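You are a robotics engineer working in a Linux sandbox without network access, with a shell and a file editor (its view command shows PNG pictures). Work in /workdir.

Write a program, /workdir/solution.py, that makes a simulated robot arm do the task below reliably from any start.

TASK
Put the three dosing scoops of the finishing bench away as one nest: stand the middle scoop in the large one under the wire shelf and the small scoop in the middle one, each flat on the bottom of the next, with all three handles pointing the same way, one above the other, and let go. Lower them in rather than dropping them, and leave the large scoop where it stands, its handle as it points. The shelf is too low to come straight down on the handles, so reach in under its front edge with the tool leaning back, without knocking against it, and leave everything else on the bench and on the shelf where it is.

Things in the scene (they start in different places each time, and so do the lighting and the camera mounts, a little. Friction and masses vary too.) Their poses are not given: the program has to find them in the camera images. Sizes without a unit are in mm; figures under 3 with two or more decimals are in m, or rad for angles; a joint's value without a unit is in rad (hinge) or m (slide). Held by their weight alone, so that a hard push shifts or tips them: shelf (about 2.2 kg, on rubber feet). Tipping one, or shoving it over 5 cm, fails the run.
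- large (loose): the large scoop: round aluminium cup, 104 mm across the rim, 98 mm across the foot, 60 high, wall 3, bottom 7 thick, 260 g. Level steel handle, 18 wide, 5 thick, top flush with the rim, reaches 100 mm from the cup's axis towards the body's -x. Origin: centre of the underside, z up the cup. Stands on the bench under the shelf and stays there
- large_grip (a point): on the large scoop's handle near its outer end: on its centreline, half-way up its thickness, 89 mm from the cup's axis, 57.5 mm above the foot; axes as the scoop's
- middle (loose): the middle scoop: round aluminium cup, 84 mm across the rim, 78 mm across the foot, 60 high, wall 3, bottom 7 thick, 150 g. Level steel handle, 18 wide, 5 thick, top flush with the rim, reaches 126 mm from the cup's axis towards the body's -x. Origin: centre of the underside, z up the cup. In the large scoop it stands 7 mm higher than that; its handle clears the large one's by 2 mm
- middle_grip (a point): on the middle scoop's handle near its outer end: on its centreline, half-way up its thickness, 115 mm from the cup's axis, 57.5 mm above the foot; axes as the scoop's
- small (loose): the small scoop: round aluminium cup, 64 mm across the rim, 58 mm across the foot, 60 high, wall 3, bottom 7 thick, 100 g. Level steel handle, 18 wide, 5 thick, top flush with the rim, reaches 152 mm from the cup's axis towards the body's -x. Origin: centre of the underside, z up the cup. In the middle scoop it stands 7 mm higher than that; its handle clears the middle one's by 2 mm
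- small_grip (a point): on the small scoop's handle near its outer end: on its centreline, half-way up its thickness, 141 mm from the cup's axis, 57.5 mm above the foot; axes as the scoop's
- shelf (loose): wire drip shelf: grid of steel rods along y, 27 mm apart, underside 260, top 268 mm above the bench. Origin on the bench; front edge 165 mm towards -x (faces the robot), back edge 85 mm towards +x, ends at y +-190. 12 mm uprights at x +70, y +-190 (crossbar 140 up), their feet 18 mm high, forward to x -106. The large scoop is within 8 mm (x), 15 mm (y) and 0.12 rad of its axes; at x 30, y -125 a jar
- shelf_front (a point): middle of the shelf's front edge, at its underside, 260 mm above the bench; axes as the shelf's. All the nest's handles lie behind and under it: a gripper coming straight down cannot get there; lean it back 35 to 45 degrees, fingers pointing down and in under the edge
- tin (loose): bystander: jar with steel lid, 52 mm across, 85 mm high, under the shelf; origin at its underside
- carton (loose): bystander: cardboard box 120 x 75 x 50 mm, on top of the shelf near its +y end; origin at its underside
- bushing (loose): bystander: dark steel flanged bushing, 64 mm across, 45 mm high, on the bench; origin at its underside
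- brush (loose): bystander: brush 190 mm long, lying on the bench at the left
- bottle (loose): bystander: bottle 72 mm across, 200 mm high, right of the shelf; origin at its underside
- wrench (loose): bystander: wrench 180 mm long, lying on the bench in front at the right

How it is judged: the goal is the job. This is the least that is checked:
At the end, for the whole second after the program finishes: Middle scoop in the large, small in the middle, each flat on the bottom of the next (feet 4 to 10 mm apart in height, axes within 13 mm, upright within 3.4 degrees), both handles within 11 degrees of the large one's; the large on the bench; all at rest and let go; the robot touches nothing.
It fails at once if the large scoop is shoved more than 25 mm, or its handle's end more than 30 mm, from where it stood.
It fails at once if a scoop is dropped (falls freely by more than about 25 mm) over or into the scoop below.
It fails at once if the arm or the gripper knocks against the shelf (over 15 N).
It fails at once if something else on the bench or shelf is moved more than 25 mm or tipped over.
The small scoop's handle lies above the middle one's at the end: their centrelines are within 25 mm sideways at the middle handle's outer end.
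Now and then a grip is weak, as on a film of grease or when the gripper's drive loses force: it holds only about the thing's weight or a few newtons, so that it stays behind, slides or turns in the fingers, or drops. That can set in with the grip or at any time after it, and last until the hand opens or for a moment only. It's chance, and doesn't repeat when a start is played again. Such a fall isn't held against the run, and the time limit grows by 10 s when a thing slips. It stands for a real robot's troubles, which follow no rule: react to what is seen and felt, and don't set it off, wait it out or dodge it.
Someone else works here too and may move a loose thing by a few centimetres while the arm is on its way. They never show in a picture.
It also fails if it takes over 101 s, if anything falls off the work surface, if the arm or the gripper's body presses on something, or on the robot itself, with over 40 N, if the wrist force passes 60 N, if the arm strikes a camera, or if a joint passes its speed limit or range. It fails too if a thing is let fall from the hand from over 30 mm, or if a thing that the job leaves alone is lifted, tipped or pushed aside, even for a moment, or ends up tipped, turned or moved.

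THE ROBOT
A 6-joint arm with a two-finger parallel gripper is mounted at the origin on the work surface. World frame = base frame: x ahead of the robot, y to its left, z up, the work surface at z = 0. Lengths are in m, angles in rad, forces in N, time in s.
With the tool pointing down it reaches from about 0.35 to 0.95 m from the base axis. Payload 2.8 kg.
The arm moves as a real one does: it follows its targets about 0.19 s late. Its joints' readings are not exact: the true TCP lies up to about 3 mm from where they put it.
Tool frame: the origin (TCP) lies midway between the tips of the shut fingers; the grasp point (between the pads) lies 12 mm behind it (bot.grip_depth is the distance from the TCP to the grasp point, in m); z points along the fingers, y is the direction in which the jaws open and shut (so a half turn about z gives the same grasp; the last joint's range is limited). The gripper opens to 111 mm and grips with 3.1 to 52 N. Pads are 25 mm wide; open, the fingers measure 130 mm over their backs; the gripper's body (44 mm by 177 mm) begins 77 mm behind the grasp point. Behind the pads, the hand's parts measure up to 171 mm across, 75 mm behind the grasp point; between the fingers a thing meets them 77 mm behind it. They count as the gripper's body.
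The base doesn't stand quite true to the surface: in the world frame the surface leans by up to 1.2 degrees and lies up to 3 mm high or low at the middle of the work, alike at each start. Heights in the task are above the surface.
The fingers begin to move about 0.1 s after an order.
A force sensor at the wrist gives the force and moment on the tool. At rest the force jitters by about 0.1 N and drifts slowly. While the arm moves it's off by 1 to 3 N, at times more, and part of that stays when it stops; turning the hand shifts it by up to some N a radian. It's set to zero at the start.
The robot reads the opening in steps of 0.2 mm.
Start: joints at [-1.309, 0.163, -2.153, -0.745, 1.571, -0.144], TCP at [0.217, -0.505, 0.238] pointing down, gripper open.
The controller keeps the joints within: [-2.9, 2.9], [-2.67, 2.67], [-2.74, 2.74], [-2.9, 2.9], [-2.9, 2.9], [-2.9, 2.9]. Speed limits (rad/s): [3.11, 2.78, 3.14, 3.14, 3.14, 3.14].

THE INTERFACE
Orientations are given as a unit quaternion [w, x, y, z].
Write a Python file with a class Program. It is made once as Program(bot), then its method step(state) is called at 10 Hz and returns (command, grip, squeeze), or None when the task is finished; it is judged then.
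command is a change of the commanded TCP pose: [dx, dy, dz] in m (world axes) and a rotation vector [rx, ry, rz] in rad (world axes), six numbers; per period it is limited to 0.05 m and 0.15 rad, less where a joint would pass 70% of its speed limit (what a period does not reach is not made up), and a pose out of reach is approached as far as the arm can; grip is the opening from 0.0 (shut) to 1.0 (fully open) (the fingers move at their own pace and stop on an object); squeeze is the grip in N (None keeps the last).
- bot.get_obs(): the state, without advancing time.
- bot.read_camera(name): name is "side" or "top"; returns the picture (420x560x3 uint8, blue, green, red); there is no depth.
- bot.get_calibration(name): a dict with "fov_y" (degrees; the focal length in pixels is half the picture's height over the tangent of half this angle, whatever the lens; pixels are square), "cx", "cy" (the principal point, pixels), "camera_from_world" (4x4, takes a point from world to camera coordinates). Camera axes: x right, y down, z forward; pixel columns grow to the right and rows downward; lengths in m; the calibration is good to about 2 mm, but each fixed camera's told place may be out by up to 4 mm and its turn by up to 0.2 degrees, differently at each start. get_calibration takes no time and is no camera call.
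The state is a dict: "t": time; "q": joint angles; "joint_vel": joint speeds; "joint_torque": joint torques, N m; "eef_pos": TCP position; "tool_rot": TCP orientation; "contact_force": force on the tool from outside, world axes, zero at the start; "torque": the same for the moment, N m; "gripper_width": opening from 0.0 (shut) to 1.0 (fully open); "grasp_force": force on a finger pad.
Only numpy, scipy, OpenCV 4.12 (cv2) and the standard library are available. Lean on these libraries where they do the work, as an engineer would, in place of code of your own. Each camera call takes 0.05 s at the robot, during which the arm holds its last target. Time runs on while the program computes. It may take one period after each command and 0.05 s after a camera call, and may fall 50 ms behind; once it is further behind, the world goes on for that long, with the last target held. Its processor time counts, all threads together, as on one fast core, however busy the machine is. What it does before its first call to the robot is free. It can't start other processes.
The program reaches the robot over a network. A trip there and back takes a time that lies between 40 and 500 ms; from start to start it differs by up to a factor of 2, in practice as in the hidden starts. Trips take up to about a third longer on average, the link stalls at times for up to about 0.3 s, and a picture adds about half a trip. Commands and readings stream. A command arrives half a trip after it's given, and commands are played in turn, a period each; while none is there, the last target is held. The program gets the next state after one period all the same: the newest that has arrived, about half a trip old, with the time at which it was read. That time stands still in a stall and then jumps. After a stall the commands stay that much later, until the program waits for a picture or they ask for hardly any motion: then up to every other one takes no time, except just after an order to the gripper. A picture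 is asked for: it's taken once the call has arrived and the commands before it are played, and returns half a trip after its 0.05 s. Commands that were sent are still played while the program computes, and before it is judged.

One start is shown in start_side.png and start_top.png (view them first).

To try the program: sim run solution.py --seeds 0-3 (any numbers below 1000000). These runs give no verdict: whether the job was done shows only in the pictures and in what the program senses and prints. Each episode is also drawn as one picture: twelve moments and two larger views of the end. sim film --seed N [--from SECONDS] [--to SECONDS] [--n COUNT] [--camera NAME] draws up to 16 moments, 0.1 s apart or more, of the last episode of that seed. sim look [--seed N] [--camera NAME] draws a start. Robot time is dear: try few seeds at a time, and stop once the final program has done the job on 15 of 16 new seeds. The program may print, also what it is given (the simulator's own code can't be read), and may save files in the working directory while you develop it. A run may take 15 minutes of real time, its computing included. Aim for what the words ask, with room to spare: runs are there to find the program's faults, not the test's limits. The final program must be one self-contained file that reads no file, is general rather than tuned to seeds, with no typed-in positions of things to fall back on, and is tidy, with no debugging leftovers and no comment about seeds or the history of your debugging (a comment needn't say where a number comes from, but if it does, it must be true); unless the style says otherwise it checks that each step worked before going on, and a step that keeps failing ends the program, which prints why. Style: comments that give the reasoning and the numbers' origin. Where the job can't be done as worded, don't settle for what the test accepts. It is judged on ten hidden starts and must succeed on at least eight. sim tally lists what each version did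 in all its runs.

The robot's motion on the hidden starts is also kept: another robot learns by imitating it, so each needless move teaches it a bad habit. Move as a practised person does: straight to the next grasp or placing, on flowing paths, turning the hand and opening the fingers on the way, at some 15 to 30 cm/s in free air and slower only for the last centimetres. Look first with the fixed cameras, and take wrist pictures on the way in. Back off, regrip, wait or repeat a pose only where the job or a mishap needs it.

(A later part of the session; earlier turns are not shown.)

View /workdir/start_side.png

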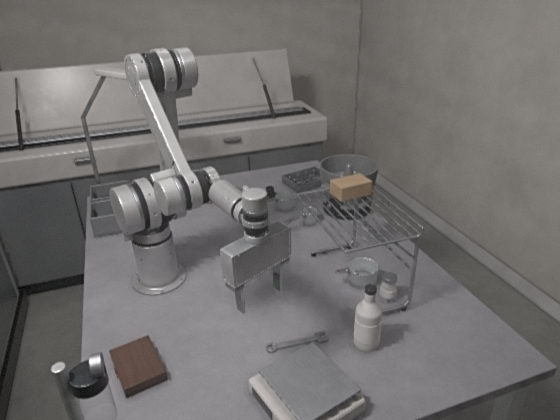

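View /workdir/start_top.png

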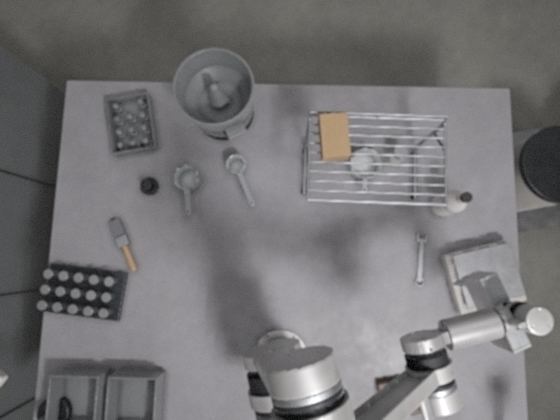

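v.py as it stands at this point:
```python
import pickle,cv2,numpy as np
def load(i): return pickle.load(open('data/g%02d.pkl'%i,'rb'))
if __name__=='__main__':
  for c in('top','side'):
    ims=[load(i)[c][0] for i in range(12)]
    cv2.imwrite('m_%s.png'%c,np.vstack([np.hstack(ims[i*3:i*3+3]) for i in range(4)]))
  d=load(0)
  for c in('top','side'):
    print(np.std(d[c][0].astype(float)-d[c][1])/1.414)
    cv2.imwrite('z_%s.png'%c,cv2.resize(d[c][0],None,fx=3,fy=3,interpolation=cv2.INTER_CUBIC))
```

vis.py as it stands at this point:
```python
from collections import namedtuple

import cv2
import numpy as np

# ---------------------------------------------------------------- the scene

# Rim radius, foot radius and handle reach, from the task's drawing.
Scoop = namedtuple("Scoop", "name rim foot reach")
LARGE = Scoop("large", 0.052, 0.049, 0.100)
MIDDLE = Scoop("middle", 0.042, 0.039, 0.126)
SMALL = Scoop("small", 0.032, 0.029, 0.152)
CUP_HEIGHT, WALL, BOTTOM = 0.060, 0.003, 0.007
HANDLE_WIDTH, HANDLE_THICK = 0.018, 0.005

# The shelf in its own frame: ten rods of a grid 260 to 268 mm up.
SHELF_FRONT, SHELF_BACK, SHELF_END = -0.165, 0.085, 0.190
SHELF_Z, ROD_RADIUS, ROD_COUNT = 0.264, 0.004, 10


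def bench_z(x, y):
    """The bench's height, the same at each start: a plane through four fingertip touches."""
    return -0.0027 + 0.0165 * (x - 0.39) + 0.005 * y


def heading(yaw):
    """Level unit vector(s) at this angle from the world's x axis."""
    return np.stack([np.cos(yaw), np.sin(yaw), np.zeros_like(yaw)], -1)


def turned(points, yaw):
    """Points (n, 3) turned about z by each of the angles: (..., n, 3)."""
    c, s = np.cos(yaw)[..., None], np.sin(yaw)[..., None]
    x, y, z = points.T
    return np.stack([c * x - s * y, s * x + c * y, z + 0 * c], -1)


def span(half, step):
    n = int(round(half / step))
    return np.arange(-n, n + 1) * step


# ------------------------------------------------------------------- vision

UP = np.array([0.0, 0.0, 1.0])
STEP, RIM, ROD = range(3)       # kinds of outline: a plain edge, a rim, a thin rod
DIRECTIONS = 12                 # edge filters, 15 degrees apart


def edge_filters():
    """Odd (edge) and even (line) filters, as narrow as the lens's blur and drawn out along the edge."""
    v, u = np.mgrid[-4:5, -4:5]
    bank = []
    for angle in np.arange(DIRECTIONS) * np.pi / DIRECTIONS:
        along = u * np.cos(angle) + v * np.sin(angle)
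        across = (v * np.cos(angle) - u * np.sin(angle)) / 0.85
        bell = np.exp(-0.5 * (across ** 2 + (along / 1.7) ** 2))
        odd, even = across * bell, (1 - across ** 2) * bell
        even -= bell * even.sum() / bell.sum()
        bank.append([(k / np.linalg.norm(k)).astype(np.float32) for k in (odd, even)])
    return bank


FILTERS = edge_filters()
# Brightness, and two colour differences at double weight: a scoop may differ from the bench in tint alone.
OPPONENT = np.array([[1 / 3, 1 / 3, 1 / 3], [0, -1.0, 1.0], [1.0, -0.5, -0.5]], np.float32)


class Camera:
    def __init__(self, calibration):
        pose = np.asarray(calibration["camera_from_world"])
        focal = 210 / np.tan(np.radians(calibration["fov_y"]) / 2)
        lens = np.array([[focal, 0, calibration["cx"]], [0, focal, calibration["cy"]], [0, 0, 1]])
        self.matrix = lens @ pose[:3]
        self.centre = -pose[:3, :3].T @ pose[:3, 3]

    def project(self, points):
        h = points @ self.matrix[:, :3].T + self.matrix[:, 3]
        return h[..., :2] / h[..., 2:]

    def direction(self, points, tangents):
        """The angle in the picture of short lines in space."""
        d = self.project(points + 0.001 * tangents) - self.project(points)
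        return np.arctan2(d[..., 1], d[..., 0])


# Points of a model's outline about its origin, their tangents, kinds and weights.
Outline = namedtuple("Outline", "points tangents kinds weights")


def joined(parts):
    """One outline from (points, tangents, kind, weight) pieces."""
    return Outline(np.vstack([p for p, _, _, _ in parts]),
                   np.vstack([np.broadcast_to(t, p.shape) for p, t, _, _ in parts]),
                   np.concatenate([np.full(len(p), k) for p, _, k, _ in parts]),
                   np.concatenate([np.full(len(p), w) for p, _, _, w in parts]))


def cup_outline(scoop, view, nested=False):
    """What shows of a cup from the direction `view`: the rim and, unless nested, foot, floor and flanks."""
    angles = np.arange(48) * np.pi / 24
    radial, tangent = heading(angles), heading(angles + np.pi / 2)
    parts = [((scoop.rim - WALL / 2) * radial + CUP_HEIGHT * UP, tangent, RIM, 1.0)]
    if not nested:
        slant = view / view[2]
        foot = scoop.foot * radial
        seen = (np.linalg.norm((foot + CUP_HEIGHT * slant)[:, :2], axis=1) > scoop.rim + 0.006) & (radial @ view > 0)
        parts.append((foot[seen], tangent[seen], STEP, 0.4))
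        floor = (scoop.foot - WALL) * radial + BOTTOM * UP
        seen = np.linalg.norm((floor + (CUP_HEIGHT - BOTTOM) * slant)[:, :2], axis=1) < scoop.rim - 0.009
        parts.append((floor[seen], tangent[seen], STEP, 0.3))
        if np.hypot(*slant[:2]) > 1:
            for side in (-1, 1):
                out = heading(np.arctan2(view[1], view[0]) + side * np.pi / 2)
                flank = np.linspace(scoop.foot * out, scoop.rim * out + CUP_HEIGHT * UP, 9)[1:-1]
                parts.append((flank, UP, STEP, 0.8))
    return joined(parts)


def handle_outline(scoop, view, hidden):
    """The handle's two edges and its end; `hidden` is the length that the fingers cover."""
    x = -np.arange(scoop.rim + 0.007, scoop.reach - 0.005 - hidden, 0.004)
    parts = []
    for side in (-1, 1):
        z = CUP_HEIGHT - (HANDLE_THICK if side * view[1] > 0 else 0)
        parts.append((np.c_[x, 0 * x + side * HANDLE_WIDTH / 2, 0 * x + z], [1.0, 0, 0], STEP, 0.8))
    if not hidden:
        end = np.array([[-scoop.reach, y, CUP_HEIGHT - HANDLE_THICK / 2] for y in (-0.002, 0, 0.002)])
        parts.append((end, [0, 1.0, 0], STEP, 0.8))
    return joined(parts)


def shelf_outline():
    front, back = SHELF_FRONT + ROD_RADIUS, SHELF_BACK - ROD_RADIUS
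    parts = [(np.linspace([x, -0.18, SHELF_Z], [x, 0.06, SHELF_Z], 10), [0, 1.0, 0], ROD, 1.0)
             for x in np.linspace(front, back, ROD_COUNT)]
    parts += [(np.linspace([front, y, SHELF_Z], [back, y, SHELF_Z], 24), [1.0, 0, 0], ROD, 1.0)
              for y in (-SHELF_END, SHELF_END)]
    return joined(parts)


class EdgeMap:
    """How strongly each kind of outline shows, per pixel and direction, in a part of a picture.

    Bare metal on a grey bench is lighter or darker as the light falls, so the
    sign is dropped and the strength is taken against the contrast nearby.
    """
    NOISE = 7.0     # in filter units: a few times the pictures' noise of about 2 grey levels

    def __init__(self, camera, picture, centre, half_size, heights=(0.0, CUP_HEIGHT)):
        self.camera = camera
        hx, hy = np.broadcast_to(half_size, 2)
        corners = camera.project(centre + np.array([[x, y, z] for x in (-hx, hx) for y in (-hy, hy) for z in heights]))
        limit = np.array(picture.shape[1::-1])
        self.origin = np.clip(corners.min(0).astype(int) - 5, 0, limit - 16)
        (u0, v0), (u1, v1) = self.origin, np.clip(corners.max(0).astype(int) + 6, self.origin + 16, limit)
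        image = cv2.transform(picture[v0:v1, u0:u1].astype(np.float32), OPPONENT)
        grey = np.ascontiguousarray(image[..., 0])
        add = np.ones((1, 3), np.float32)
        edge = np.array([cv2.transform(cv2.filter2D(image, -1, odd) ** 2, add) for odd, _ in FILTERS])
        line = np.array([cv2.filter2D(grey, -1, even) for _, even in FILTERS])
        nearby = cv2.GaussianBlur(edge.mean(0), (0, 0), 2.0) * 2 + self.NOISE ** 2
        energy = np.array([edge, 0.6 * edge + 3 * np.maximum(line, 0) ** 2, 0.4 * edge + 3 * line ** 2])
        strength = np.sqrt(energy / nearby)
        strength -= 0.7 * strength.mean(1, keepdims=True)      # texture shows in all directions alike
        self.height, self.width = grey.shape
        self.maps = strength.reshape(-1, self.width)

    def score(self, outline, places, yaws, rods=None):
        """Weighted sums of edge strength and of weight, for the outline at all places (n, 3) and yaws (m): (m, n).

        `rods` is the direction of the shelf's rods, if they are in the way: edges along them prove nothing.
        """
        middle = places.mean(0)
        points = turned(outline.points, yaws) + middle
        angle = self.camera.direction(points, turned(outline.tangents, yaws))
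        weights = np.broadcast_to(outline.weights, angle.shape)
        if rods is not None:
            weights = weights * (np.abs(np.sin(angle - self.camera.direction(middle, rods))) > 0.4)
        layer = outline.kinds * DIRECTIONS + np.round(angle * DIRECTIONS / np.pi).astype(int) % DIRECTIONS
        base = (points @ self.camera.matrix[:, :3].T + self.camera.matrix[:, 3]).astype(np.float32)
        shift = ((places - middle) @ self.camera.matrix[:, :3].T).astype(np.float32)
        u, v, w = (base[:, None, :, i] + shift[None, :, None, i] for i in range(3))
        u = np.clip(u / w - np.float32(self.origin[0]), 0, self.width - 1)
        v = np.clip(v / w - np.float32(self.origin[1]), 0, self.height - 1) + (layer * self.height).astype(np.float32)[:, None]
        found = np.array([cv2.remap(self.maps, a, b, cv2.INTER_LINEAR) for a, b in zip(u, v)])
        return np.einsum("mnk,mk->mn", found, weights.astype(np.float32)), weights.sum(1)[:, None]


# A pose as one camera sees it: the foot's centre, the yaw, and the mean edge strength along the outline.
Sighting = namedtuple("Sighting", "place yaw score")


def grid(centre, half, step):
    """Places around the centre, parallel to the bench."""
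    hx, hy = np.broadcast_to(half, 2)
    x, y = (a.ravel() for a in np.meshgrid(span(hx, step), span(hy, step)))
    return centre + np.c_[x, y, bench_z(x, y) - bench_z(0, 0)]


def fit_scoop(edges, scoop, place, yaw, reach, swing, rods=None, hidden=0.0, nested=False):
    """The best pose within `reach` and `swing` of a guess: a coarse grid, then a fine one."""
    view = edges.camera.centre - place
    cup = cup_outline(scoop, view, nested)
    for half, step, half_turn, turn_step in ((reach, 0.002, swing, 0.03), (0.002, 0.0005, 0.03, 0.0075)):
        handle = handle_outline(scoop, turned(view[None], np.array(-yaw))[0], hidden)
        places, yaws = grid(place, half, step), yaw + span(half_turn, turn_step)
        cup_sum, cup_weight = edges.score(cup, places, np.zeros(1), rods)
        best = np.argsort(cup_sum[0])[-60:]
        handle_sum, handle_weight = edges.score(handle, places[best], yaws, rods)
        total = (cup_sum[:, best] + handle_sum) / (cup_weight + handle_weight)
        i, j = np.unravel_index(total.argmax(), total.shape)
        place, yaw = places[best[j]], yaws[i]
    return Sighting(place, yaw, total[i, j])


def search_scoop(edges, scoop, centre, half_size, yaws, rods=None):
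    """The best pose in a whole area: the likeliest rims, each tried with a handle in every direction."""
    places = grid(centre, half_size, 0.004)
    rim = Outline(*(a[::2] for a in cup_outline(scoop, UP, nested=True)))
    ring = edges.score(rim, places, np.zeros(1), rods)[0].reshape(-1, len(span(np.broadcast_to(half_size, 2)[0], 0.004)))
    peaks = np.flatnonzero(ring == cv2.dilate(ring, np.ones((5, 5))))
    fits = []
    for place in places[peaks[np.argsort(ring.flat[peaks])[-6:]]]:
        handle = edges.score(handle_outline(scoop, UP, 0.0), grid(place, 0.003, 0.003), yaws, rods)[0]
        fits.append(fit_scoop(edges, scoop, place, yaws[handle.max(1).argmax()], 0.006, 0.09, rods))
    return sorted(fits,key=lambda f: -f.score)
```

```bash
cd /workdir; cat > solution.py <<'E'
"""Nest the middle and the small dosing scoop in the large one under the wire shelf.

Each scoop is taken by its handle's end with the tool already leaning back, so
it stays level all the way. It is carried to a station just short of the nest,
where both cameras measure it against the large scoop in the same pictures:
their calibration errors, which are as large as the 7 mm of play between the
cups, drop out of that difference. The wrist's moment tells whether the scoop
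still hangs from the hand, and when it has come to rest in the nest.
"""
from collections import deque, namedtuple

import cv2
import numpy as np
from scipy.optimize import least_squares
from scipy.spatial.transform import Rotation

# ---------------------------------------------------------------- the scene

# Rim radius, foot radius, the handle's reach, the grip point's distance from the
# axis and the foot's height in the finished nest, all from the task's drawing.
Scoop = namedtuple("Scoop", "name rim foot reach grip seat")
LARGE = Scoop("large", 0.052, 0.049, 0.100, 0.089, 0.000)
MIDDLE = Scoop("middle", 0.042, 0.039, 0.126, 0.115, 0.007)
SMALL = Scoop("small", 0.032, 0.029, 0.152, 0.141, 0.014)
CUP_HEIGHT, WALL, BOTTOM = 0.060, 0.003, 0.007
HANDLE_WIDTH, HANDLE_THICK = 0.018, 0.005

# The shelf in its own frame, likewise. The feet run from FOOT_FRONT back to the uprights.
SHELF_FRONT, SHELF_BACK, SHELF_END = -0.165, 0.085, 0.190
SHELF_Z, ROD_RADIUS, ROD_COUNT = 0.264, 0.004, 10
UPRIGHT_X, UPRIGHT_RADIUS, FOOT_FRONT = 0.070, 0.006, -0.106

UP = np.array([0.0, 0.0, 1.0])

# Where a thing stands: its origin, its turn about z and, if it was seen, how well it matched.
Spot = namedtuple("Spot", "place yaw score", defaults=[0.0])


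def bench_z(x, y):
    """The bench's height, the same at each start: a plane through four fingertip touches."""
    return -0.0027 + 0.0165 * (x - 0.39) + 0.005 * y


def on_bench(place, height=0.0):
    return np.array([place[0], place[1], bench_z(place[0], place[1]) + height])


def heading(yaw):
    """Level unit vector(s) at this angle from the world's x axis."""
    return np.stack([np.cos(yaw), np.sin(yaw), np.zeros_like(yaw)], -1)


def turned(points, yaw):
    """Points (..., 3) turned about z."""
    c, s = np.cos(yaw), np.sin(yaw)
    x, y, z = np.moveaxis(np.asarray(points, float), -1, 0)
    return np.stack([c * x - s * y, s * x + c * y, z + 0 * c], -1)


def apart(a, b):
    """Distance in plan."""
    return np.linalg.norm((a - b)[..., :2], axis=-1)


def to_segment(points, a, b):
    """Distance in plan from points to the segment ab."""
    along = np.clip((points - a)[..., :2] @ (b - a)[:2] / apart(a, b) ** 2, 0, 1)
    return apart(points, a + along[..., None] * (b - a))


def to_scoop(points, scoop, spot):
    """Distance in plan from points to a scoop's cup or handle."""
    end = spot.place - scoop.reach * heading(spot.yaw)
    return np.minimum(apart(points, spot.place) - scoop.rim, to_segment(points, spot.place, end) - HANDLE_WIDTH / 2)


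def span(half, step):
    n = int(round(half / step))
    return np.arange(-n, n + 1) * step


def grid(centre, half, step):
    """Places (rows, columns, 3) around the centre, parallel to the bench."""
    hx, hy = np.broadcast_to(half, 2)
    x, y = np.meshgrid(span(hx, step), span(hy, step))
    return centre + np.stack([x, y, bench_z(x, y) - bench_z(0, 0)], -1)


# ------------------------------------------------------------------- vision

STEP, RIM, ROD = range(3)       # kinds of outline: a plain edge, a rim, a thin rod
DIRECTIONS = 12                 # edge filters, 15 degrees apart
# Brightness and two colour differences: a scoop may differ from the bench in tint alone.
OPPONENT = np.array([[1 / 3, 1 / 3, 1 / 3], [0, -1.0, 1.0], [1.0, -0.5, -0.5]], np.float32)


def edge_filters():
    """Odd (edge) and even (line) filters, as narrow as the lens's blur and drawn out along the edge."""
    v, u = np.mgrid[-4:5, -4:5]
    bank = []
    for angle in np.arange(DIRECTIONS) * np.pi / DIRECTIONS:
        along = u * np.cos(angle) + v * np.sin(angle)
        across = (v * np.cos(angle) - u * np.sin(angle)) / 0.85
        bell = np.exp(-0.5 * (across ** 2 + (along / 1.7) ** 2))
        odd, even = across * bell, (1 - across ** 2) * bell
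        even -= bell * even.sum() / bell.sum()
        bank.append([(k / np.linalg.norm(k)).astype(np.float32) for k in (odd, even)])
    return bank


FILTERS = edge_filters()


class Camera:
    def __init__(self, name, calibration):
        pose = np.asarray(calibration["camera_from_world"])
        focal = 210 / np.tan(np.radians(calibration["fov_y"]) / 2)
        lens = np.array([[focal, 0, calibration["cx"]], [0, focal, calibration["cy"]], [0, 0, 1]])
        self.name = name
        self.matrix = lens @ pose[:3]
        self.centre = -pose[:3, :3].T @ pose[:3, 3]
        self.shelf = None       # the shelf as this camera sees it, once found

    def align(self, place, seen_at):
        """Shift the principal point so that a thing which was seen at `seen_at` is found at `place`."""
        self.matrix[:2] += np.outer(self.project(seen_at) - self.project(place), self.matrix[2])

    def project(self, points):
        h = points @ self.matrix[:, :3].T + self.matrix[:, 3]
        return h[..., :2] / h[..., 2:]

    def direction(self, points, tangents):
        """The angle in the picture of short lines in space."""
        d = self.project(points + 0.001 * tangents) - self.project(points)
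        return np.arctan2(d[..., 1], d[..., 0])

    def shelf_mask(self, shape):
        """The pixels that look through the shelf."""
        mask = np.zeros(shape, np.uint8)
        if self.shelf is not None:
            x, y = (SHELF_FRONT - 0.008, SHELF_BACK), SHELF_END
            corners = [[x[0], -y, SHELF_Z], [x[0], y, SHELF_Z], [x[1], y, SHELF_Z], [x[1], -y, SHELF_Z]]
            pixels = self.project(self.shelf.place + turned(corners, self.shelf.yaw))
            cv2.fillConvexPoly(mask, pixels.round().astype(np.int32), 1)
        return mask > 0


# Points of a model's outline about its origin, with their tangents, kinds and weights.
Outline = namedtuple("Outline", "points tangents kinds weights")


def joined(parts):
    """One outline from (points, tangents, kind, weight) pieces."""
    return Outline(np.vstack([p for p, _, _, _ in parts]),
                   np.vstack([np.broadcast_to(t, p.shape) for p, t, _, _ in parts]),
                   np.concatenate([np.full(len(p), k) for p, _, k, _ in parts]),
                   np.concatenate([np.full(len(p), w) for p, _, _, w in parts]))


def cup_outline(scoop, view, nested=False):
    """What shows of a cup from the direction `view`: the rim and, unless nested, foot, floor and flanks."""
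    angles = np.arange(48) * np.pi / 24
    radial, tangent = heading(angles), heading(angles + np.pi / 2)
    parts = [((scoop.rim - WALL / 2) * radial + CUP_HEIGHT * UP, tangent, RIM, 1.0)]
    if not nested:
        slant = view / view[2]
        foot = scoop.foot * radial
        seen = (apart(foot, -CUP_HEIGHT * slant) > scoop.rim + 0.006) & (radial @ view > 0)
        parts.append((foot[seen], tangent[seen], STEP, 0.4))
        floor = (scoop.foot - WALL) * radial + BOTTOM * UP
        seen = apart(floor, (BOTTOM - CUP_HEIGHT) * slant) < scoop.rim - 0.009
        parts.append((floor[seen], tangent[seen], STEP, 0.3))
        if np.hypot(*slant[:2]) > 1:
            for side in (-1, 1):
                out = heading(np.arctan2(view[1], view[0]) + side * np.pi / 2)
                flank = np.linspace(scoop.foot * out, scoop.rim * out + CUP_HEIGHT * UP, 9)[1:-1]
                parts.append((flank, UP, STEP, 0.8))
    return joined(parts)


def handle_outline(scoop, view, hidden=0.0):
    """The handle's two edges and its end, less the length `hidden` by the arm; `view` in the scoop's axes."""
    x = -np.arange(scoop.rim + 0.007, scoop.reach - 0.005 - hidden, 0.004)
    parts = []
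    for side in (-1, 1):
        z = CUP_HEIGHT - (HANDLE_THICK if side * view[1] > 0 else 0)
        parts.append((np.c_[x, 0 * x + side * HANDLE_WIDTH / 2, 0 * x + z], [1.0, 0, 0], STEP, 0.8))
    if not hidden:
        end = np.array([[-scoop.reach, y, CUP_HEIGHT - HANDLE_THICK / 2] for y in (-0.002, 0, 0.002)])
        parts.append((end, [0, 1.0, 0], STEP, 0.8))
    return joined(parts)


def shelf_outline():
    """The two end rails, and the rods as far as the carton leaves them in view."""
    front, back = SHELF_FRONT + ROD_RADIUS, SHELF_BACK - ROD_RADIUS
    parts = [(np.linspace([x, -0.18, SHELF_Z], [x, 0.06, SHELF_Z], 8), [0, 1.0, 0], ROD, 1.0)
             for x in np.linspace(front, back, ROD_COUNT)]
    parts += [(np.linspace([front, y, SHELF_Z], [back, y, SHELF_Z], 20), [1.0, 0, 0], ROD, 1.0)
              for y in (-SHELF_END, SHELF_END)]
    return joined(parts)


class EdgeMap:
    """How strongly each kind of outline shows, per pixel and direction, in the part of a picture around a place.

    Bare metal on a grey bench is lighter or darker as the light falls, so the
    sign is dropped and the strength is taken against the contrast nearby.
    """
    NOISE = 7.0     # a few times the pictures' noise of about 2 grey levels

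    def __init__(self, camera, picture, centre, half_size, heights=(-0.02, CUP_HEIGHT)):
        self.camera = camera
        hx, hy = np.broadcast_to(half_size, 2)
        corners = camera.project(centre + np.array([[x, y, z] for x in (-hx, hx) for y in (-hy, hy) for z in heights]))
        limit = np.array(picture.shape[1::-1])
        self.origin = np.clip(corners.min(0).astype(int) - 5, 0, limit - 16)
        (u0, v0), (u1, v1) = self.origin, np.clip(corners.max(0).astype(int) + 6, self.origin + 16, limit)
        image = picture[v0:v1, u0:u1]

        # The rods can glare far brighter than what lies below; an opening across them wipes them out.
        self.behind_rods = camera.shelf_mask(picture.shape[:2])[v0:v1, u0:u1]
        self.rod_angle = 0.0
        if camera.shelf is not None:
            self.rod_angle = camera.direction(camera.shelf.place + SHELF_Z * UP, heading(camera.shelf.yaw + np.pi / 2))
            across = np.ones((5, 1) if abs(np.cos(self.rod_angle)) > 0.9 else (1, 4), np.uint8)
            image = np.where(self.behind_rods[..., None], cv2.morphologyEx(image, cv2.MORPH_OPEN, across), image)

        image = cv2.transform(image.astype(np.float32), OPPONENT)
        grey = np.ascontiguousarray(image[..., 0])
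        add = np.ones((1, 3), np.float32)
        edge = np.array([cv2.transform(cv2.filter2D(image, -1, odd) ** 2, add) for odd, _ in FILTERS])
        line = np.array([cv2.filter2D(grey, -1, even) for _, even in FILTERS])
        nearby = 2 * cv2.GaussianBlur(edge.mean(0), (0, 0), 2.0) + self.NOISE ** 2
        # A rim shows as an edge or as a bright line, a rod mostly as a line of either sign.
        energy = np.array([edge, 0.6 * edge + 3 * np.maximum(line, 0) ** 2, 0.4 * edge + 3 * line ** 2])
        strength = np.sqrt(energy / nearby)
        strength -= 0.7 * strength.mean(1, keepdims=True)      # texture shows in all directions alike
        self.height, self.width = grey.shape
        self.maps = strength.reshape(-1, self.width)

    def match(self, outline, places, yaws):
        """The weighted sum of edge strength (yaws, places) along the outline, and the sum of weights (yaws, 1)."""
        middle = places.mean(0)
        points = turned(outline.points, yaws[:, None]) + middle
        angle = self.camera.direction(points, turned(outline.tangents, yaws[:, None]))
        layer = outline.kinds * DIRECTIONS + np.round(angle * DIRECTIONS / np.pi).astype(int) % DIRECTIONS
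        base = (points @ self.camera.matrix[:, :3].T + self.camera.matrix[:, 3]).astype(np.float32)
        shift = ((places - middle) @ self.camera.matrix[:, :3].T).astype(np.float32)
        u, v, w = (base[:, None, :, i] + shift[None, :, None, i] for i in range(3))
        u = np.clip(u / w - np.float32(self.origin[0]), 0, self.width - 1)
        v = np.clip(v / w - np.float32(self.origin[1]), 0, self.height - 1)

        # Seen through the shelf, an edge that runs along the rods proves nothing.
        centre = len(places) // 2
        masked = self.behind_rods[v[:, centre].astype(int), u[:, centre].astype(int)]
        weights = outline.weights * ~(masked & (np.abs(np.sin(angle - self.rod_angle)) < 0.4))

        v += (layer * self.height).astype(np.float32)[:, None]
        found = np.array([cv2.remap(self.maps, a, b, cv2.INTER_LINEAR) for a, b in zip(u, v)])
        return np.einsum("mnk,mk->mn", found, weights.astype(np.float32)), weights.sum(1)[:, None]


def match_all(maps, outlines, places, yaws):
    """EdgeMap.match, added up over the cameras."""
    results = [edges.match(outline, places, yaws) for edges, outline in zip(maps, outlines)]
    return sum(r[0] for r in results), sum(r[1] for r in results)


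def fit_scoop(maps, scoop, guess, reach, swing, hidden=0.0, nested=False, heights=(0.0,)):
    """The best pose within `reach` and `swing` of a guess, at one of the `heights` above it.

    A coarse grid, then a fine one; the handle is tried only where the cup fits well.
    """
    place, yaw = guess.place, guess.yaw
    views = [edges.camera.centre - place for edges in maps]
    cups = [cup_outline(scoop, view, nested) for view in views]
    handles = [handle_outline(scoop, turned(view, -yaw), hidden) for view in views]
    fine_heights = span(0.001, 0.001) if len(heights) > 1 else (0.0,)
    for levels, half, step, half_turn, turn_step in ((heights, reach, 0.002, swing, 0.03),
                                                     (fine_heights, 0.002, 0.0005, 0.03, 0.0075)):
        places = np.vstack([grid(place + level * UP, half, step).reshape(-1, 3) for level in levels])
        yaws = yaw + span(half_turn, turn_step)
        cup_sum, cup_weight = match_all(maps, cups, places, np.zeros(1))
        best = np.argsort(cup_sum[0])[-60:]
        handle_sum, handle_weight = match_all(maps, handles, places[best], yaws)
        total = (cup_sum[:, best] + handle_sum) / (cup_weight + handle_weight)
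        i, j = np.unravel_index(total.argmax(), total.shape)
        place, yaw = places[best[j]], yaws[i]
    return Spot(place, yaw, total[i, j])


def search_scoop(maps, scoop, centre, half_size, count, hidden=0.0):
    """Poses in a whole area, best first: the `count` likeliest rims, each with the handle that fits it best."""
    places = grid(centre, half_size, 0.004)
    rim = Outline(*(a[::2] for a in cup_outline(scoop, UP, nested=True)))
    ring = np.array([match_all(maps, [rim] * len(maps), rows.reshape(-1, 3), np.zeros(1))[0].reshape(rows.shape[:2])
                     for rows in np.array_split(places, len(places))])[:, 0]
    peaks = np.flatnonzero(ring == cv2.dilate(ring, np.ones((5, 5))))
    yaws = span(1.4, 0.04)      # beyond that, the handle points away from the robot
    fits = []
    for place in places.reshape(-1, 3)[peaks[np.argsort(ring.flat[peaks])[-count:]]]:
        handles = [handle_outline(scoop, edges.camera.centre - place, hidden) for edges in maps]
        strength = match_all(maps, handles, grid(place, 0.003, 0.003).reshape(-1, 3), yaws)[0]
        fits.append(fit_scoop(maps, scoop, Spot(place, yaws[strength.max(1).argmax()]), 0.006, 0.09, hidden))
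    return sorted(fits, key=lambda fit: -fit.score)


def fit_shelf(camera, picture, large):
    """The shelf, from its rods. The window around the large scoop is narrower than the rods' 27 mm pitch."""
    centre = large.place - [0.003, 0, 0]        # the bench's slope leans the shelf's top towards the robot
    edges = EdgeMap(camera, picture, centre - [0.04, 0, 0], (0.18, 0.24), (SHELF_Z,))
    places, yaws = grid(centre, (0.010, 0.022), 0.002)[::2].reshape(-1, 3), large.yaw + span(0.165, 0.015)
    strength, weight = edges.match(shelf_outline(), places, yaws)
    i, j = np.unravel_index(strength.argmax(), strength.shape)
    return Spot(places[j], yaws[i], strength[i, j] / weight[i, 0])


# ------------------------------------------------------------------ the arm
# A hand pose is [x, y, z, yaw, lean]: the grasp point, the direction in plan in
# which the fingers point, and their angle from straight down. The jaws stay level.

# Link lengths, fitted to logged joint and TCP readings.
SHOULDER_Z, UPPER_ARM, FOREARM, WRIST_OFFSET, WRIST_LINK = 0.2974, 0.4161, 0.3506, 0.0791, 0.2192
WRIST_TO_GRASP = 0.2204
SHELF_MARGIN = 0.015


def tool_axes(poses):
    ahead, lean = heading(poses[..., 3]), poses[..., 4:]
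    x, z = np.cos(lean) * ahead + np.sin(lean) * UP, np.sin(lean) * ahead - np.cos(lean) * UP
    return x, heading(poses[..., 3] - np.pi / 2), z


def arm_room(poses):
    """Room (n, 3) left at the arm's three tight spots when it leans back; negative is too little.

    They are the ends of joint 3 (-2.74) and joint 4 (-2.9), counted at 0.2 m per
    rad, and joint 4's housing, some 45 mm in radius, which sinks towards the bench.
    """
    z = tool_axes(poses)[2]
    wrist = poses[:, :3] - WRIST_TO_GRASP * z
    radius = np.sqrt(np.maximum(wrist[:, 0] ** 2 + wrist[:, 1] ** 2 - WRIST_OFFSET ** 2, 1e-6))
    q1 = np.arctan2(wrist[:, 1], wrist[:, 0]) - np.arctan2(WRIST_OFFSET, radius)
    pitch = np.arctan2(-z[:, 2], np.sum(z * heading(q1), -1))
    r, h = radius - WRIST_LINK * np.sin(pitch), wrist[:, 2] - WRIST_LINK * np.cos(pitch) - SHOULDER_Z
    bend = np.arccos(np.clip((r * r + h * h - UPPER_ARM ** 2 - FOREARM ** 2) / (2 * UPPER_ARM * FOREARM), -1, 1))
    q2 = np.arctan2(r, h) - np.arctan2(FOREARM * np.sin(bend), UPPER_ARM + FOREARM * np.cos(bend))
    return np.c_[0.2 * (2.70 - bend), 0.2 * (2.85 + pitch - q2 - bend), h + SHOULDER_Z - 0.075]


def shelf_room(poses, shelf):
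    """Distance (n) from the gripper's body and the wrist to the shelf's front and end rails, less the margin."""
    front = SHELF_FRONT + ROD_RADIUS
    rails = np.vstack([np.linspace([front, -SHELF_END, SHELF_Z], [front, SHELF_END, SHELF_Z], 20)]
                      + [np.linspace([front, y, SHELF_Z], [0, y, SHELF_Z], 12)[1:] for y in (-SHELF_END, SHELF_END)])
    offsets = shelf.place + turned(rails, shelf.yaw) - poses[:, None, :3]
    x, y, z = (np.einsum("nkd,nd->nk", offsets, axis) for axis in tool_axes(poses))

    def distance(*excess):
        return np.sqrt(sum(np.maximum(e, 0) ** 2 for e in excess)) + np.minimum(np.max(excess, 0), 0)

    # The body is 44 by 177 mm, from 77 to about 180 mm behind the grasp point; the wrist is under 80 mm across.
    body = distance(np.abs(x) - 0.022, np.abs(y) - 0.0885, np.abs(z + 0.1285) - 0.0515)
    wrist = distance(np.hypot(x, y) - 0.04, np.abs(z + 0.23) - 0.05)
    return np.minimum(body, wrist).min(1) - ROD_RADIUS - SHELF_MARGIN


def room(poses, shelf, held=None):
    """All margins (n, k) of the poses, with those of a held cup from the shelf's uprights."""
    poses = np.atleast_2d(poses)
    margins = [arm_room(poses), shelf_room(poses, shelf)]
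    if held is not None:
        cups = poses[:, :3] + held.grip * heading(poses[:, 3])
        uprights = shelf.place + turned([[UPRIGHT_X, y, 0] for y in (-SHELF_END, SHELF_END)], shelf.yaw)
        margins.append(apart(cups[:, None], uprights) - held.rim - UPRIGHT_RADIUS - SHELF_MARGIN)
    return np.column_stack(margins)


def plan(start, goal, shelf, held=None):
    """Poses from start to goal: a straight line, bowed as little as keeps all margins. None if no bow does.

    Leaning back, the arm cannot pass close to its base, and farther out stands the shelf.
    """
    u = np.linspace(0, 1, 21)[:, None]
    line = start + u * (goal - start)
    shapes = np.hstack([3 * u * (1 - u) ** 2, 3 * u ** 2 * (1 - u)])       # a cubic's two inner control points
    ways = [np.r_[heading(np.arctan2(*line[10, 1::-1])), 0, 0], [0, 0, 0, 4.0, 0]]     # outwards, and turning
    if held is None:
        ways.append([0, 0, 0, 0, 4.0])      # an empty hand may also lean sooner or later
    ways = np.array(ways)
    allowed = np.minimum(room(line[[0, -1]], shelf, held).min(0), 0)        # the ends are as they are

    def path(bow):
        return line + shapes @ bow.reshape(2, -1) @ ways

    def shortfall(bow):
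        return np.minimum(room(path(bow)[1:-1], shelf, held) - allowed, 0).ravel()

    bow = np.zeros(2 * len(ways))
    if shortfall(bow).any():
        bow = least_squares(lambda b: np.r_[b, 60 * shortfall(b)], bow, x_scale=0.05, ftol=1e-3, max_nfev=20).x
    return path(bow) if shortfall(bow).min() > -0.005 else None


# ------------------------------------------------------------------ the job

PERIOD = 0.1
FREE, CARRY, NEAR, CREEP = 0.28, 0.22, 0.09, 0.007      # speeds; the arm runs on some 0.3 s after a touch is felt
TURN_RADIUS = 0.25              # in timing a move, a turn of 1 rad counts as this much travel
EASING = np.array([1, 2, 2, 2, 1]) / 8      # averaging over 0.5 s rounds starts, stops and corners

# The middle scoop's handle ends 39 mm behind the shelf's edge and needs the steeper lean;
# the small one's is gripped nearer the robot, where joint 4 allows less.
LEAN = {MIDDLE: np.radians(40), SMALL: np.radians(37)}
LEAST_LEAN = np.radians(24)     # only for a scoop that a mishap has left too near the base for more
# Gripping 1.5 mm above the handle's middle keeps the fingertips off the handle below in the nest.
GRIP_Z = CUP_HEIGHT - HANDLE_THICK / 2 + 0.0015
ABOVE_GRIP = 0.042              # the fingertips hang 17 mm below the grasp point and must pass over the handles
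OVER_RIM = 0.008                # the held cup's foot above the rim it crosses
OVER_BENCH = 0.030              # clears the shelf's 18 mm feet; from this low, a slipping scoop lands upright
STROKE = 0.111
OPEN, AJAR, SHUT = 0.060 / STROKE, 0.045 / STROKE, 0.0
FIRM = 50.0                     # the pads alone hold the cup's moment, so grip nearly as hard as the hand can
LOOSE = 3.1                     # the least the hand can do: the handle turns in it as in a hinge
HANGING = 0.10                  # N m at the wrist; the small scoop gives about 0.2 when it hangs free
SEEN = 0.36                     # least score of a scoop that is really there
TRIES = 4


class GiveUp(Exception):
    """The job cannot go on."""


class Mishap(Exception):
    """This try at a scoop has failed; another may work."""


class Program:
    def __init__(self, bot):
        self.bot = bot
        self.state = bot.get_obs()
        self.cameras = [Camera(name, bot.get_calibration(name)) for name in ("top", "side")]
        self.tcp = np.array(self.state["eef_pos"], float)       # the commanded TCP and its turn
        self.turn = Rotation.from_quat(self.state["tool_rot"], scalar_first=True)
        self.pose = self.measured()                             # the commanded hand pose
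        self.opening, self.squeeze = 1.0, FIRM
        self.moments = deque(maxlen=4)
        self.tare = 0.0
        self.spots = {}         # where each scoop stands, as last seen
        self.shelf = None
        self.steps = self.job()

    def step(self, state):
        self.state = state
        jaw_axis = heading(self.measured()[3] + np.pi / 2)
        self.moments.append(np.dot(state["torque"], jaw_axis))
        try:
            self.pose = np.array(next(self.steps))
        except StopIteration:
            return None
        except GiveUp as reason:
            print("Giving up:", reason)
            return None
        axes = tool_axes(self.pose)
        tcp, turn = self.pose[:3] + self.bot.grip_depth * axes[2], Rotation.from_matrix(np.column_stack(axes))
        command = np.r_[tcp - self.tcp, (turn * self.turn.inv()).as_rotvec()]
        self.tcp, self.turn = tcp, turn
        return command, self.opening, self.squeeze

    # ---- feeling

    def measured(self):
        x, y, z = Rotation.from_quat(self.state["tool_rot"], scalar_first=True).as_matrix().T
        grasp = self.state["eef_pos"] - self.bot.grip_depth * z
        return np.r_[grasp, np.arctan2(y[0], -y[1]), np.arctan2(x[2], -z[2])]

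    def width(self):
        return self.state["gripper_width"] * STROKE

    def holding(self):
        return abs(self.width() - HANDLE_WIDTH) < 0.004

    def load(self):
        """The scoop's moment about the jaws' axis. It hardly changes with the arm's motion, unlike the force."""
        return self.moments[-1] - self.tare

    def unloaded(self):
        """Whether the scoop has left the fingers or rests on something."""
        return self.load() < HANGING or not self.holding()

    # ---- moving

    def glide(self, *legs, until=None):
        """Flow through legs of (pose or poses, speed). Stops short, and returns True, when `until` comes true."""
        poses, times = [self.pose], [0.0]
        for waypoints, speed in legs:
            for pose in np.atleast_2d(waypoints):
                length = np.linalg.norm((pose - poses[-1]) * [1, 1, 1, TURN_RADIUS, TURN_RADIUS])
                poses.append(pose)
                times.append(times[-1] + length / speed)
        clock = PERIOD * np.arange(2 - len(EASING), np.ceil(times[-1] / PERIOD) + len(EASING))
        track = [np.convolve(np.interp(clock, times, column), EASING, "valid") for column in np.transpose(poses)]
        for pose in np.transpose(track):
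            yield pose
            if until is not None and until():
                return True
        return False

    def wait(self, until, periods):
        for _ in range(periods):
            if until():
                return True
            yield self.pose
        return until()

    def settle(self):
        """Wait for the arm to catch up with its target."""
        yield from self.wait(lambda: np.linalg.norm((self.measured() - self.pose)[:3]) < 0.0015, 10)

    def route(self, start, goal, held=None):
        path = plan(start, goal, self.shelf, held)
        if path is None:
            raise GiveUp("no path keeps clear of the shelf within the arm's reach")
        return path

    def hand_pose(self, scoop, spot, lean, height=0.0):
        """The hand's pose when it holds the scoop level, `height` above this spot."""
        return np.r_[spot.place - scoop.grip * heading(spot.yaw) + (GRIP_Z + height) * UP, spot.yaw, lean]

    def held_spot(self, scoop, pose):
        """Where the scoop is when the hand, at this pose, holds it level."""
        return Spot(pose[:3] + scoop.grip * heading(pose[3]) - GRIP_Z * UP, pose[3])

    # ---- looking

    def look(self, centre, half_size):
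        pictures = [self.bot.read_camera(camera.name) for camera in self.cameras]
        return [EdgeMap(camera, picture, centre, half_size) for camera, picture in zip(self.cameras, pictures)]

    def survey(self):
        """Find the three scoops and the shelf anywhere in the arm's reach, and make the two cameras agree."""
        top, side = self.cameras
        top_picture, side_picture = (self.bot.read_camera(camera.name) for camera in self.cameras)
        centre, area = on_bench([0.62, 0.0]), np.array([0.14, 0.46])

        # The side camera sees the large scoop below the shelf, the top camera only through it.
        from_side = search_scoop([EdgeMap(side, side_picture, centre, area + 0.1)], LARGE, centre, area, 5)[0]
        if from_side.score < SEEN:
            raise GiveUp("the large scoop is not to be seen")
        side.shelf = top.shelf = shelf = fit_shelf(side, side_picture, from_side)
        edges = EdgeMap(top, top_picture, centre, area + [0.15, 0.1])
        from_top = fit_scoop([edges], LARGE, from_side, 0.02, 0.06)

        # Across the side camera's view the two are about equally good; along it (y) the top one is better.
        shift = (from_top.place - from_side.place) * [0.55, 0.8, 0]
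        large = Spot(on_bench(from_side.place + shift), 0.7 * from_side.yaw + 0.3 * from_top.yaw)
        top.align(large.place, from_top.place)
        side.align(large.place, from_side.place)
        side.shelf = top.shelf = self.shelf = shelf._replace(place=shelf.place + shift)

        # One scoop's outline half fits the other, so take the best pair of different things.
        middles, smalls = (search_scoop([edges], scoop, centre, area, 8) for scoop in (MIDDLE, SMALL))
        pairs = [(m, s) for m in middles for s in smalls if apart(m.place, s.place) > 0.06
                 and min(apart(m.place, large.place), apart(s.place, large.place)) > 0.06]
        middle, small = max(pairs, key=lambda pair: pair[0].score + pair[1].score, default=[Spot(centre, 0.0)] * 2)
        if min(middle.score, small.score) < SEEN:
            raise GiveUp("the middle and the small scoop are not both to be seen")
        self.spots = {LARGE: large, MIDDLE: middle, SMALL: small}

    def look_again(self, scoop, reach):
        """Look for the scoop within `reach` of its last spot, with the hand above it. True if it has moved."""
        old = self.spots[scoop]
        maps = self.look(old.place, reach + scoop.reach)
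        hidden = 0.03       # the elbow hides the handle's end from above
        new = search_scoop(maps, scoop, old.place, reach, 3, hidden)[0]
        if new.score < SEEN:
            raise GiveUp(f"the {scoop.name} scoop is not to be seen standing where it was left")
        moved = apart(new.place, old.place) > 0.004 or abs(new.yaw - old.yaw) > 0.07
        if moved:
            self.spots[scoop] = new
        return moved

    def is_nested(self, scoop):
        """Look whether the scoop stands in the nest with its handle in line."""
        large = self.spots[LARGE]
        seat = Spot(large.place + scoop.seat * UP, large.yaw)
        seen = fit_scoop(self.look(seat.place, 0.18), scoop, seat, 0.012, 0.6, nested=True)
        self.spots[scoop] = seen
        return seen.score > SEEN and abs(seen.yaw - large.yaw) < 0.1

    # ---- the steps

    def grasp_pose(self, scoop):
        """The grasp with as much of the wanted lean as the arm has room for there."""
        for lean in np.arange(LEAN[scoop], LEAST_LEAN, -np.radians(1)):
            poses = np.array([self.hand_pose(scoop, self.spots[scoop], lean, h) for h in (0, ABOVE_GRIP)])
            if room(poses, self.shelf).min() > -0.002:
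                return poses
        raise GiveUp(f"the {scoop.name} scoop's handle is out of reach for a leaning tool")

    def pick(self, scoop):
        self.opening = OPEN
        grasp, above = self.grasp_pose(scoop)
        yield from self.glide((self.route(self.pose, above), FREE))
        # Someone may have moved it meanwhile: look as late as possible.
        if self.look_again(scoop, 0.06):
            grasp, above = self.grasp_pose(scoop)
        yield from self.glide((above, NEAR * 1.5), (grasp, NEAR))
        yield from self.wait(lambda: self.measured()[2] - grasp[2] < 0.006, 10)
        self.opening, self.squeeze = SHUT, FIRM
        yield from self.wait(lambda: self.state["grasp_force"] > FIRM / 2, 12)
        self.tare = np.median(self.moments)
        if not self.holding():
            raise Mishap("the fingers did not close on the handle")

    def station(self, scoop):
        """The pose just short of the nest, in front of it and to the left, with the cup high enough to go in.

        Here neither the carton nor the held cup hides the other cup, and below is bare bench.
        """
        large = self.spots[LARGE]
        height = scoop.seat - BOTTOM + CUP_HEIGHT + OVER_RIM
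        for angle in np.radians(np.arange(45, 91, 5)):
            place = large.place - (LARGE.rim + scoop.rim + 0.012) * heading(large.yaw - angle)
            pose = self.hand_pose(scoop, Spot(place, large.yaw), self.pose[4], height)
            if room(pose, self.shelf, scoop).min() > 0:
                break
        return pose

    def carry(self, scoop):
        start, station = self.pose, self.station(scoop)
        lifted = start + np.r_[OVER_BENCH * UP, 0, 0]
        path = self.route(lifted, station, scoop)
        cups = path[:, :3] + scoop.grip * heading(path[:, 3])
        others = [other for other in self.spots if other is not scoop]
        if any(min(to_scoop(p, other, self.spots[other]).min() - r for p, r in ((cups, scoop.rim), (path[:, :3], 0.02)))
               < 0.008 for other in others):
            lifted[2] = station[2] + 0.004
            path = self.route(lifted, station, scoop)
        first = start + np.r_[0.02 * UP, 0, 0]
        if (yield from self.glide((first, NEAR), (lifted, NEAR * 1.5), (path, CARRY),
                                  until=lambda: self.measured()[2] > start[2] + 0.005 and self.unloaded())):
            raise Mishap("it slipped on the way")

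    def aim(self, scoop):
        """At the station: see where the held scoop is, and return the hand's pose that seats it in the nest."""
        yield from self.settle()
        large = self.spots[LARGE]
        expected = self.held_spot(scoop, self.pose)
        maps = self.look((expected.place + large.place) / 2, 0.17)
        seen = fit_scoop(maps, scoop, expected, 0.014, 0.06, 0.04, heights=(-0.002, 0, 0.002))
        self.note('held', scoop, seen, expected)
        error = turned(seen.place - expected.place, large.yaw - expected.yaw) * [1, 1, 0]
        return self.hand_pose(scoop, Spot(large.place - error, large.yaw), self.pose[4], scoop.seat)

    def note(self, *a):
        pass

    def lower_in(self, scoop, seat):
        over = np.r_[seat[:2], self.pose[2], seat[3:]]
        near, past = (seat + np.r_[height * UP, 0, 0] for height in (0.003, -0.004))
        # Creeping for the first millimetres down lets the arm finish its sideways move above the rim.
        yield from self.glide((over, NEAR * 1.3), (over - np.r_[0.002 * UP, 0, 0], CREEP), (near, NEAR), (past, CREEP),
                              until=self.unloaded)
        self.note('touch', self.measured() - seat, self.load())
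        if self.measured()[2] > seat[2] + 0.005:
            raise Mishap("it stopped short")
        yield np.r_[seat[:2], self.measured()[2], seat[3:]]

    def let_go(self):
        self.opening = AJAR
        yield from self.wait(lambda: self.width() > HANDLE_WIDTH + 0.006, 12)
        back = self.pose - np.r_[0.055 * tool_axes(self.pose)[2], 0, 0]
        yield from self.glide((back, NEAR * 1.5))

    def job(self):
        self.survey()
        for scoop in (MIDDLE, SMALL):
            try:
                yield from self.pick(scoop)
                yield from self.carry(scoop)
                seat = yield from self.aim(scoop)
                yield from self.lower_in(scoop, seat)
            except Mishap as m:
                raise GiveUp(m)
            yield from self.let_go()
            self.note('nested', self.is_nested(scoop), self.spots[scoop], self.spots[LARGE])
E
cat > dbg.py <<'E'


# ---- development wrapper
import pickle, os, time
np.set_printoptions(precision=4, suppress=True, linewidth=200)
_P = Program
class _Bot:
    def __init__(s, bot, p): s.b = bot; s.p = p; s.grip_depth = bot.grip_depth
    def get_obs(s): return s.b.get_obs()
    def get_calibration(s, n): return s.b.get_calibration(n)
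    def read_camera(s, n):
        im = s.b.read_camera(n); s.p.pics.append((n, im, s.p.state['t'], s.p.pose.copy())); return im
_fit = fit_scoop
FITS = []
def fit_scoop(maps, scoop, *a, **k):
    r = _fit(maps, scoop, *a, **k); FITS.append((len(CUR[0].pics), scoop.name, tuple(r))); return r
CUR = []
class Program(_P):
    def __init__(s, bot):
        s.pics = []; s.log = []; CUR[:] = [s]; FITS.clear()
        s.cal = {c: bot.get_calibration(c) for c in ('top', 'side')}
        s.file = '/workdir/logs/%03d.pkl' % len(os.listdir('/workdir/logs')); print(s.file); s.saved = -1
        super().__init__(_Bot(bot, s))
    def note(s, *a): print('%.1f' % s.state['t'], *a)
    def look_again(s, scoop, *a):
        o = s.spots[scoop]; r = super().look_again(scoop, *a)
        b = max([f[2] for f in FITS if f[0] == len(s.pics)], key=lambda f: f[2])
        print('%.1f again %s moved=%s d=%s dyaw=%.3f score %.2f' % (s.state['t'], scoop.name, r, (b[0] - o.place) * 1e3, b[1] - o.yaw, b[2])); return r
    def step(s, st):
        t = time.process_time(); r = super().step(st)
        g = s.steps; names = []
        while g is not None and g.gi_frame is not None: names.append(g.gi_code.co_name); g = g.gi_yieldfrom
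        s.log.append(dict(st=st, pose=s.pose.copy(), meas=s.measured(), load=s.load(), cpu=time.process_time() - t, ph='/'.join(names[1:]), op=s.opening))
        if r is None or len(s.log) % 20 == 0:
            pickle.dump(dict(log=s.log, pics=s.pics, fits=FITS, cal=s.cal, cams=[c.matrix for c in s.cameras], shelf=s.shelf and tuple(s.shelf), spots={k.name: tuple(v) for k, v in s.spots.items()}), open(s.file, 'wb'))
        return r
E
mkdir -p logs; cat > t3.py <<'E'
from solution import *; import solution; from v import load; import time
np.set_printoptions(precision=3,suppress=True,linewidth=200)
class Bot:
    grip_depth=.0115
    def __init__(s,d):s.d=d
    def get_obs(s):return s.d['obs']
    def get_calibration(s,n):return s.d['cal_'+n]
    def read_camera(s,n):return s.d[n][0]
if __name__=='__main__':
  for i in range(12):
    p=Program(Bot(load(i)));t=time.process_time();p.survey()
    print(i,'%.2f'%(time.process_time()-t),*['%s %.2f %.2f|'%(v.place[:2],v.yaw,v.score) for v in list(p.spots.values())+[p.shelf]])
    for sc in(MIDDLE,SMALL):
        g,a=p.grasp_pose(sc);t=time.process_time();P=plan(p.pose,a,p.shelf);t1=time.process_time()-t
        dev=lambda P:None if P is None else ((P-np.linspace(P[0],P[-1],21))[10][[0,3,4]],room(P,p.shelf).min(0)*1e3)
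        p.pose=g;st=p.station(sc);t=time.process_time();C=plan(g+[0,0,.03,0,0],st,p.shelf,sc);t2=time.process_time()-t
        over=p.hand_pose(sc,p.spots[LARGE],g[4],sc.seat+.061)
        print('    lean %.0f'%np.degrees(g[4]),dev(P),dev(C),st[:2],'over',(room(over,p.shelf)[0,3]*1e3+15).round(),'%.2f %.2f'%(t1,t2))
        p.pose=p.hand_pose(sc,p.spots[LARGE],g[4],sc.seat)+[-.035,0,.042,0,0]
E
python3 t3.py
```

```text
0 0.39 [ 0.641 -0.257] 0.01 0.00| [0.644 0.167] 0.21 0.69| [0.582 0.32 ] 0.29 0.78| [ 0.634 -0.271] -0.09 1.37|
    lean 40 (array([ 0.038, -0.005, -0.106]), array([-0.075, 24.765, 56.864,  8.923])) (array([0.018, 0.028, 0.   ]), array([11.664, -0.02 , 44.864, 28.727])) [ 0.451 -0.183] over 15.0 0.04 0.04
    lean 37 (array([ 0.013,  0.006, -0.072]), array([16.023, -0.012, 73.215, 37.123])) (array([0.051, 0.044, 0.   ]), array([ 0.41 , -0.038, 61.215, 34.393])) [ 0.438 -0.185] over 24.0 0.03 0.04
1 0.41 [ 0.63 -0.26] -0.20 0.00| [0.597 0.332] 0.12 0.85| [0.652 0.172] 0.33 0.75| [ 0.625 -0.266] -0.07 1.31|
    lean 40 (array([0.121, 0.291, 0.27 ]), array([-0.422, -0.023, 64.   , -0.322])) (array([0.025, 0.005, 0.   ]), array([31.772, -0.056, 52.   , 25.07 ])) [ 0.493 -0.134] over 14.0 0.06 0.03
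    lean 37 (array([0., 0., 0.]), array([31.122,  1.62 , 73.733, 16.277])) (array([0.005, 0.003, 0.   ]), array([14.662, -0.006, 64.839, 20.822])) [ 0.47  -0.138] over 23.0 0.00 0.06
2 0.42 [ 0.622 -0.253] 0.07 0.00| [0.607 0.344] 0.30 0.66| [0.62  0.162] 0.15 0.69| [ 0.613 -0.247] 0.01 1.19|
    lean 40 (array([0.108, 0.359, 0.345]), array([-1.056, -0.583, 57.728, -1.261])) (array([ 0.05 , -0.067,  0.   ]), array([ 1.245, -0.134, 45.728, -0.209])) [ 0.434 -0.185] over 16.0 0.06 0.03
    lean 35 (array([ 0.005,  0.001, -0.026]), array([17.526, -0.006, 82.781, 11.187])) (array([0.015, 0.009, 0.   ]), array([ 2.348, -0.015, 70.781, 11.166])) [ 0.45  -0.172] over 20.0 0.06 0.03
3 0.42 [ 0.643 -0.263] -0.13 0.00| [0.606 0.34 ] 0.22 0.69| [0.642 0.174] 0.11 0.67| [ 0.64  -0.261] -0.07 1.06|
    lean 40 (array([ 0.08 ,  0.019, -0.128]), array([ 1.764, 61.191, 59.665,  1.74 ])) (array([0.031, 0.024, 0.   ]), array([25.483, -0.053, 47.665, 33.691])) [ 0.479 -0.155] over 21.0 0.08 0.03
    lean 37 (array([ 0.003,  0.001, -0.017]), array([31.192, -0.003, 72.561, 44.174])) (array([0.022, 0.016, 0.   ]), array([ 6.69 , -0.023, 60.561, 42.585])) [ 0.451 -0.165] over 30.0 0.04 0.05
4 0.41 [ 0.631 -0.269] 0.04 0.00| [0.6   0.317] 0.07 0.74| [0.626 0.17 ] 0.22 0.84| [ 0.636 -0.271] 0.03 1.52|
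    lean 40 (array([0.118, 0.415, 0.265]), array([-0.483, -0.024, 65.888, -0.315])) (array([0.056, 0.063, 0.   ]), array([ 6.923, -0.067, 52.751, 14.415])) [ 0.438 -0.202] over 30.0 0.06 0.06
    lean 36 (array([ 0.004,  0.003, -0.02 ]), array([21.224, -0.007, 78.173, 23.779])) (array([0.018, 0.015, 0.   ]), array([ 0.825, -0.017, 66.173, 23.354])) [ 0.438 -0.194] over 37.0 0.07 0.06
5 0.35 [ 0.633 -0.25 ] -0.13 0.00| [0.62  0.165] 0.07 0.68| [0.604 0.323] 0.08 0.71| [ 0.636 -0.252] -0.03 1.28|
    lean 40 (array([ 0.061,  0.108, -0.052]), array([-0.236, 10.875, 56.331, -0.089])) (array([0.018, 0.002, 0.   ]), array([31.281, -0.02 , 44.331, 29.015])) [ 0.496 -0.132] over 22.0 0.06 0.03
    lean 37 (array([ 0.012,  0.001, -0.069]), array([21.933, -0.012, 79.214, 42.616])) (array([0.031, 0.014, 0.   ]), array([10.438, -0.05 , 70.514, 35.316])) [ 0.464 -0.141] over 32.0 0.03 0.02
6 0.34 [ 0.63  -0.234] 0.05 0.00| [0.647 0.172] 0.41 0.68| [0.586 0.318] 0.10 0.80| [ 0.631 -0.244] -0.07 1.32|
    lean 40 (array([ 0.048, -0.064,  0.026]), array([-0.118, 28.574, 64.416, -0.123])) (array([0.005, 0.014, 0.   ]), array([ 9.289, -0.01 , 52.416,  4.588])) [ 0.457 -0.151] over 20.0 0.03 0.05
    lean 37 (array([ 0.015,  0.005, -0.087]), array([15.229, -0.014, 81.84 , 37.181])) (array([0.046, 0.025, 0.   ]), array([ 1.334, -0.031, 69.781, 28.275])) [ 0.451 -0.153] over 29.0 0.02 0.03
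7 0.32 [ 0.642 -0.263] -0.04 0.00| [0.6   0.153] 0.22 0.69| [0.602 0.317] 0.26 0.70| [ 0.633 -0.269] -0.04 0.99|
    lean 35 (array([ 0.049, -0.005, -0.13 ]), array([-0.111, 13.838, 83.377,  1.723])) (array([0.01 , 0.008, 0.   ]), array([ 9.069, -0.01 , 71.377, 35.158])) [ 0.455 -0.182] over 8.0 0.05 0.02
    lean 37 (array([ 0.005,  0.002, -0.029]), array([17.454, -0.005, 73.977, 32.041])) (array([0.045, 0.02 , 0.   ]), array([ 0.458, -0.068, 61.977, 27.626])) [ 0.436 -0.188] over 29.0 0.03 0.03
8 0.38 [ 0.631 -0.248] -0.28 0.00| [0.614 0.316] 0.30 0.84| [0.61  0.164] 0.16 0.85| [ 0.62  -0.242] -0.13 0.64|
    lean 40 (array([ 0.062,  0.044, -0.158]), array([-0.107, 47.949, 56.863,  2.799])) (array([ 0.011, -0.003,  0.   ]), array([36.831, -0.017, 44.863, 16.387])) [ 0.505 -0.111] over 6.0 0.07 0.04
    lean 33 (array([ 0.006,  0.002, -0.032]), array([18.387, -0.005, 67.443, 29.943])) (array([0.014, 0.   , 0.   ]), array([ 0.238, -0.011, 81.299, 38.341])) [ 0.45  -0.125] over 5.0 0.03 0.04
9 0.36 [ 0.611 -0.238] -0.05 0.00| [0.604 0.335] 0.27 0.72| [0.609 0.175] 0.31 0.74| [ 0.612 -0.248] -0.03 1.37|
    lean 40 (array([0.111, 0.337, 0.329]), array([-0.76 , -0.187, 57.936, -0.654])) (array([0.022, 0.013, 0.   ]), array([27.73 , -0.03 , 45.936,  5.27 ])) [ 0.492 -0.126] over 26.0 0.04 0.04
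    lean 34 (array([ 0.006,  0.008, -0.033]), array([12.011, -0.006, 88.041, 13.386])) (array([0.008, 0.007, 0.   ]), array([ 2.88 , -0.007, 79.077, 15.197])) [ 0.458 -0.136] over 30.0 0.05 0.02
10 0.39 [ 0.616 -0.255] -0.02 0.00| [0.612 0.341] 0.07 0.61| [0.622 0.158] 0.34 0.60| [ 0.617 -0.265] 0.01 1.31|
    lean 40 (array([ 0.034,  0.061, -0.287]), array([-0.052, 87.483, 67.886, -0.114])) (array([0.036, 0.054, 0.   ]), array([16.738, -0.076, 55.48 ,  3.425])) [ 0.467 -0.153] over 26.0 0.06 0.04
    lean 36 (array([ 0.003,  0.004, -0.013]), array([17.006, -0.003, 83.642,  7.143])) (array([0.009, 0.012, 0.   ]), array([ 3.653, -0.008, 71.642,  8.472])) [ 0.452 -0.16 ] over 33.0 0.06 0.04
11 0.40 [ 0.61  -0.244] -0.12 0.00| [0.63  0.165] 0.27 0.80| [0.616 0.321] 0.24 0.69| [ 0.613 -0.258] -0.07 1.08|
    lean 40 (array([0.062, 0.161, 0.063]), array([-0.239, 12.333, 57.979, -0.177])) (array([0.007, 0.005, 0.   ]), array([32.404, -0.008, 45.979, 12.735])) [ 0.499 -0.124] over 27.0 0.06 0.04
    lean 37 (array([ 0.013,  0.009, -0.077]), array([16.962, -0.013, 74.545, 29.025])) (array([0.019, 0.01 , 0.   ]), array([14.03 , -0.061, 62.545, 20.38 ])) [ 0.473 -0.131] over 36.0 0.05 0.04
```

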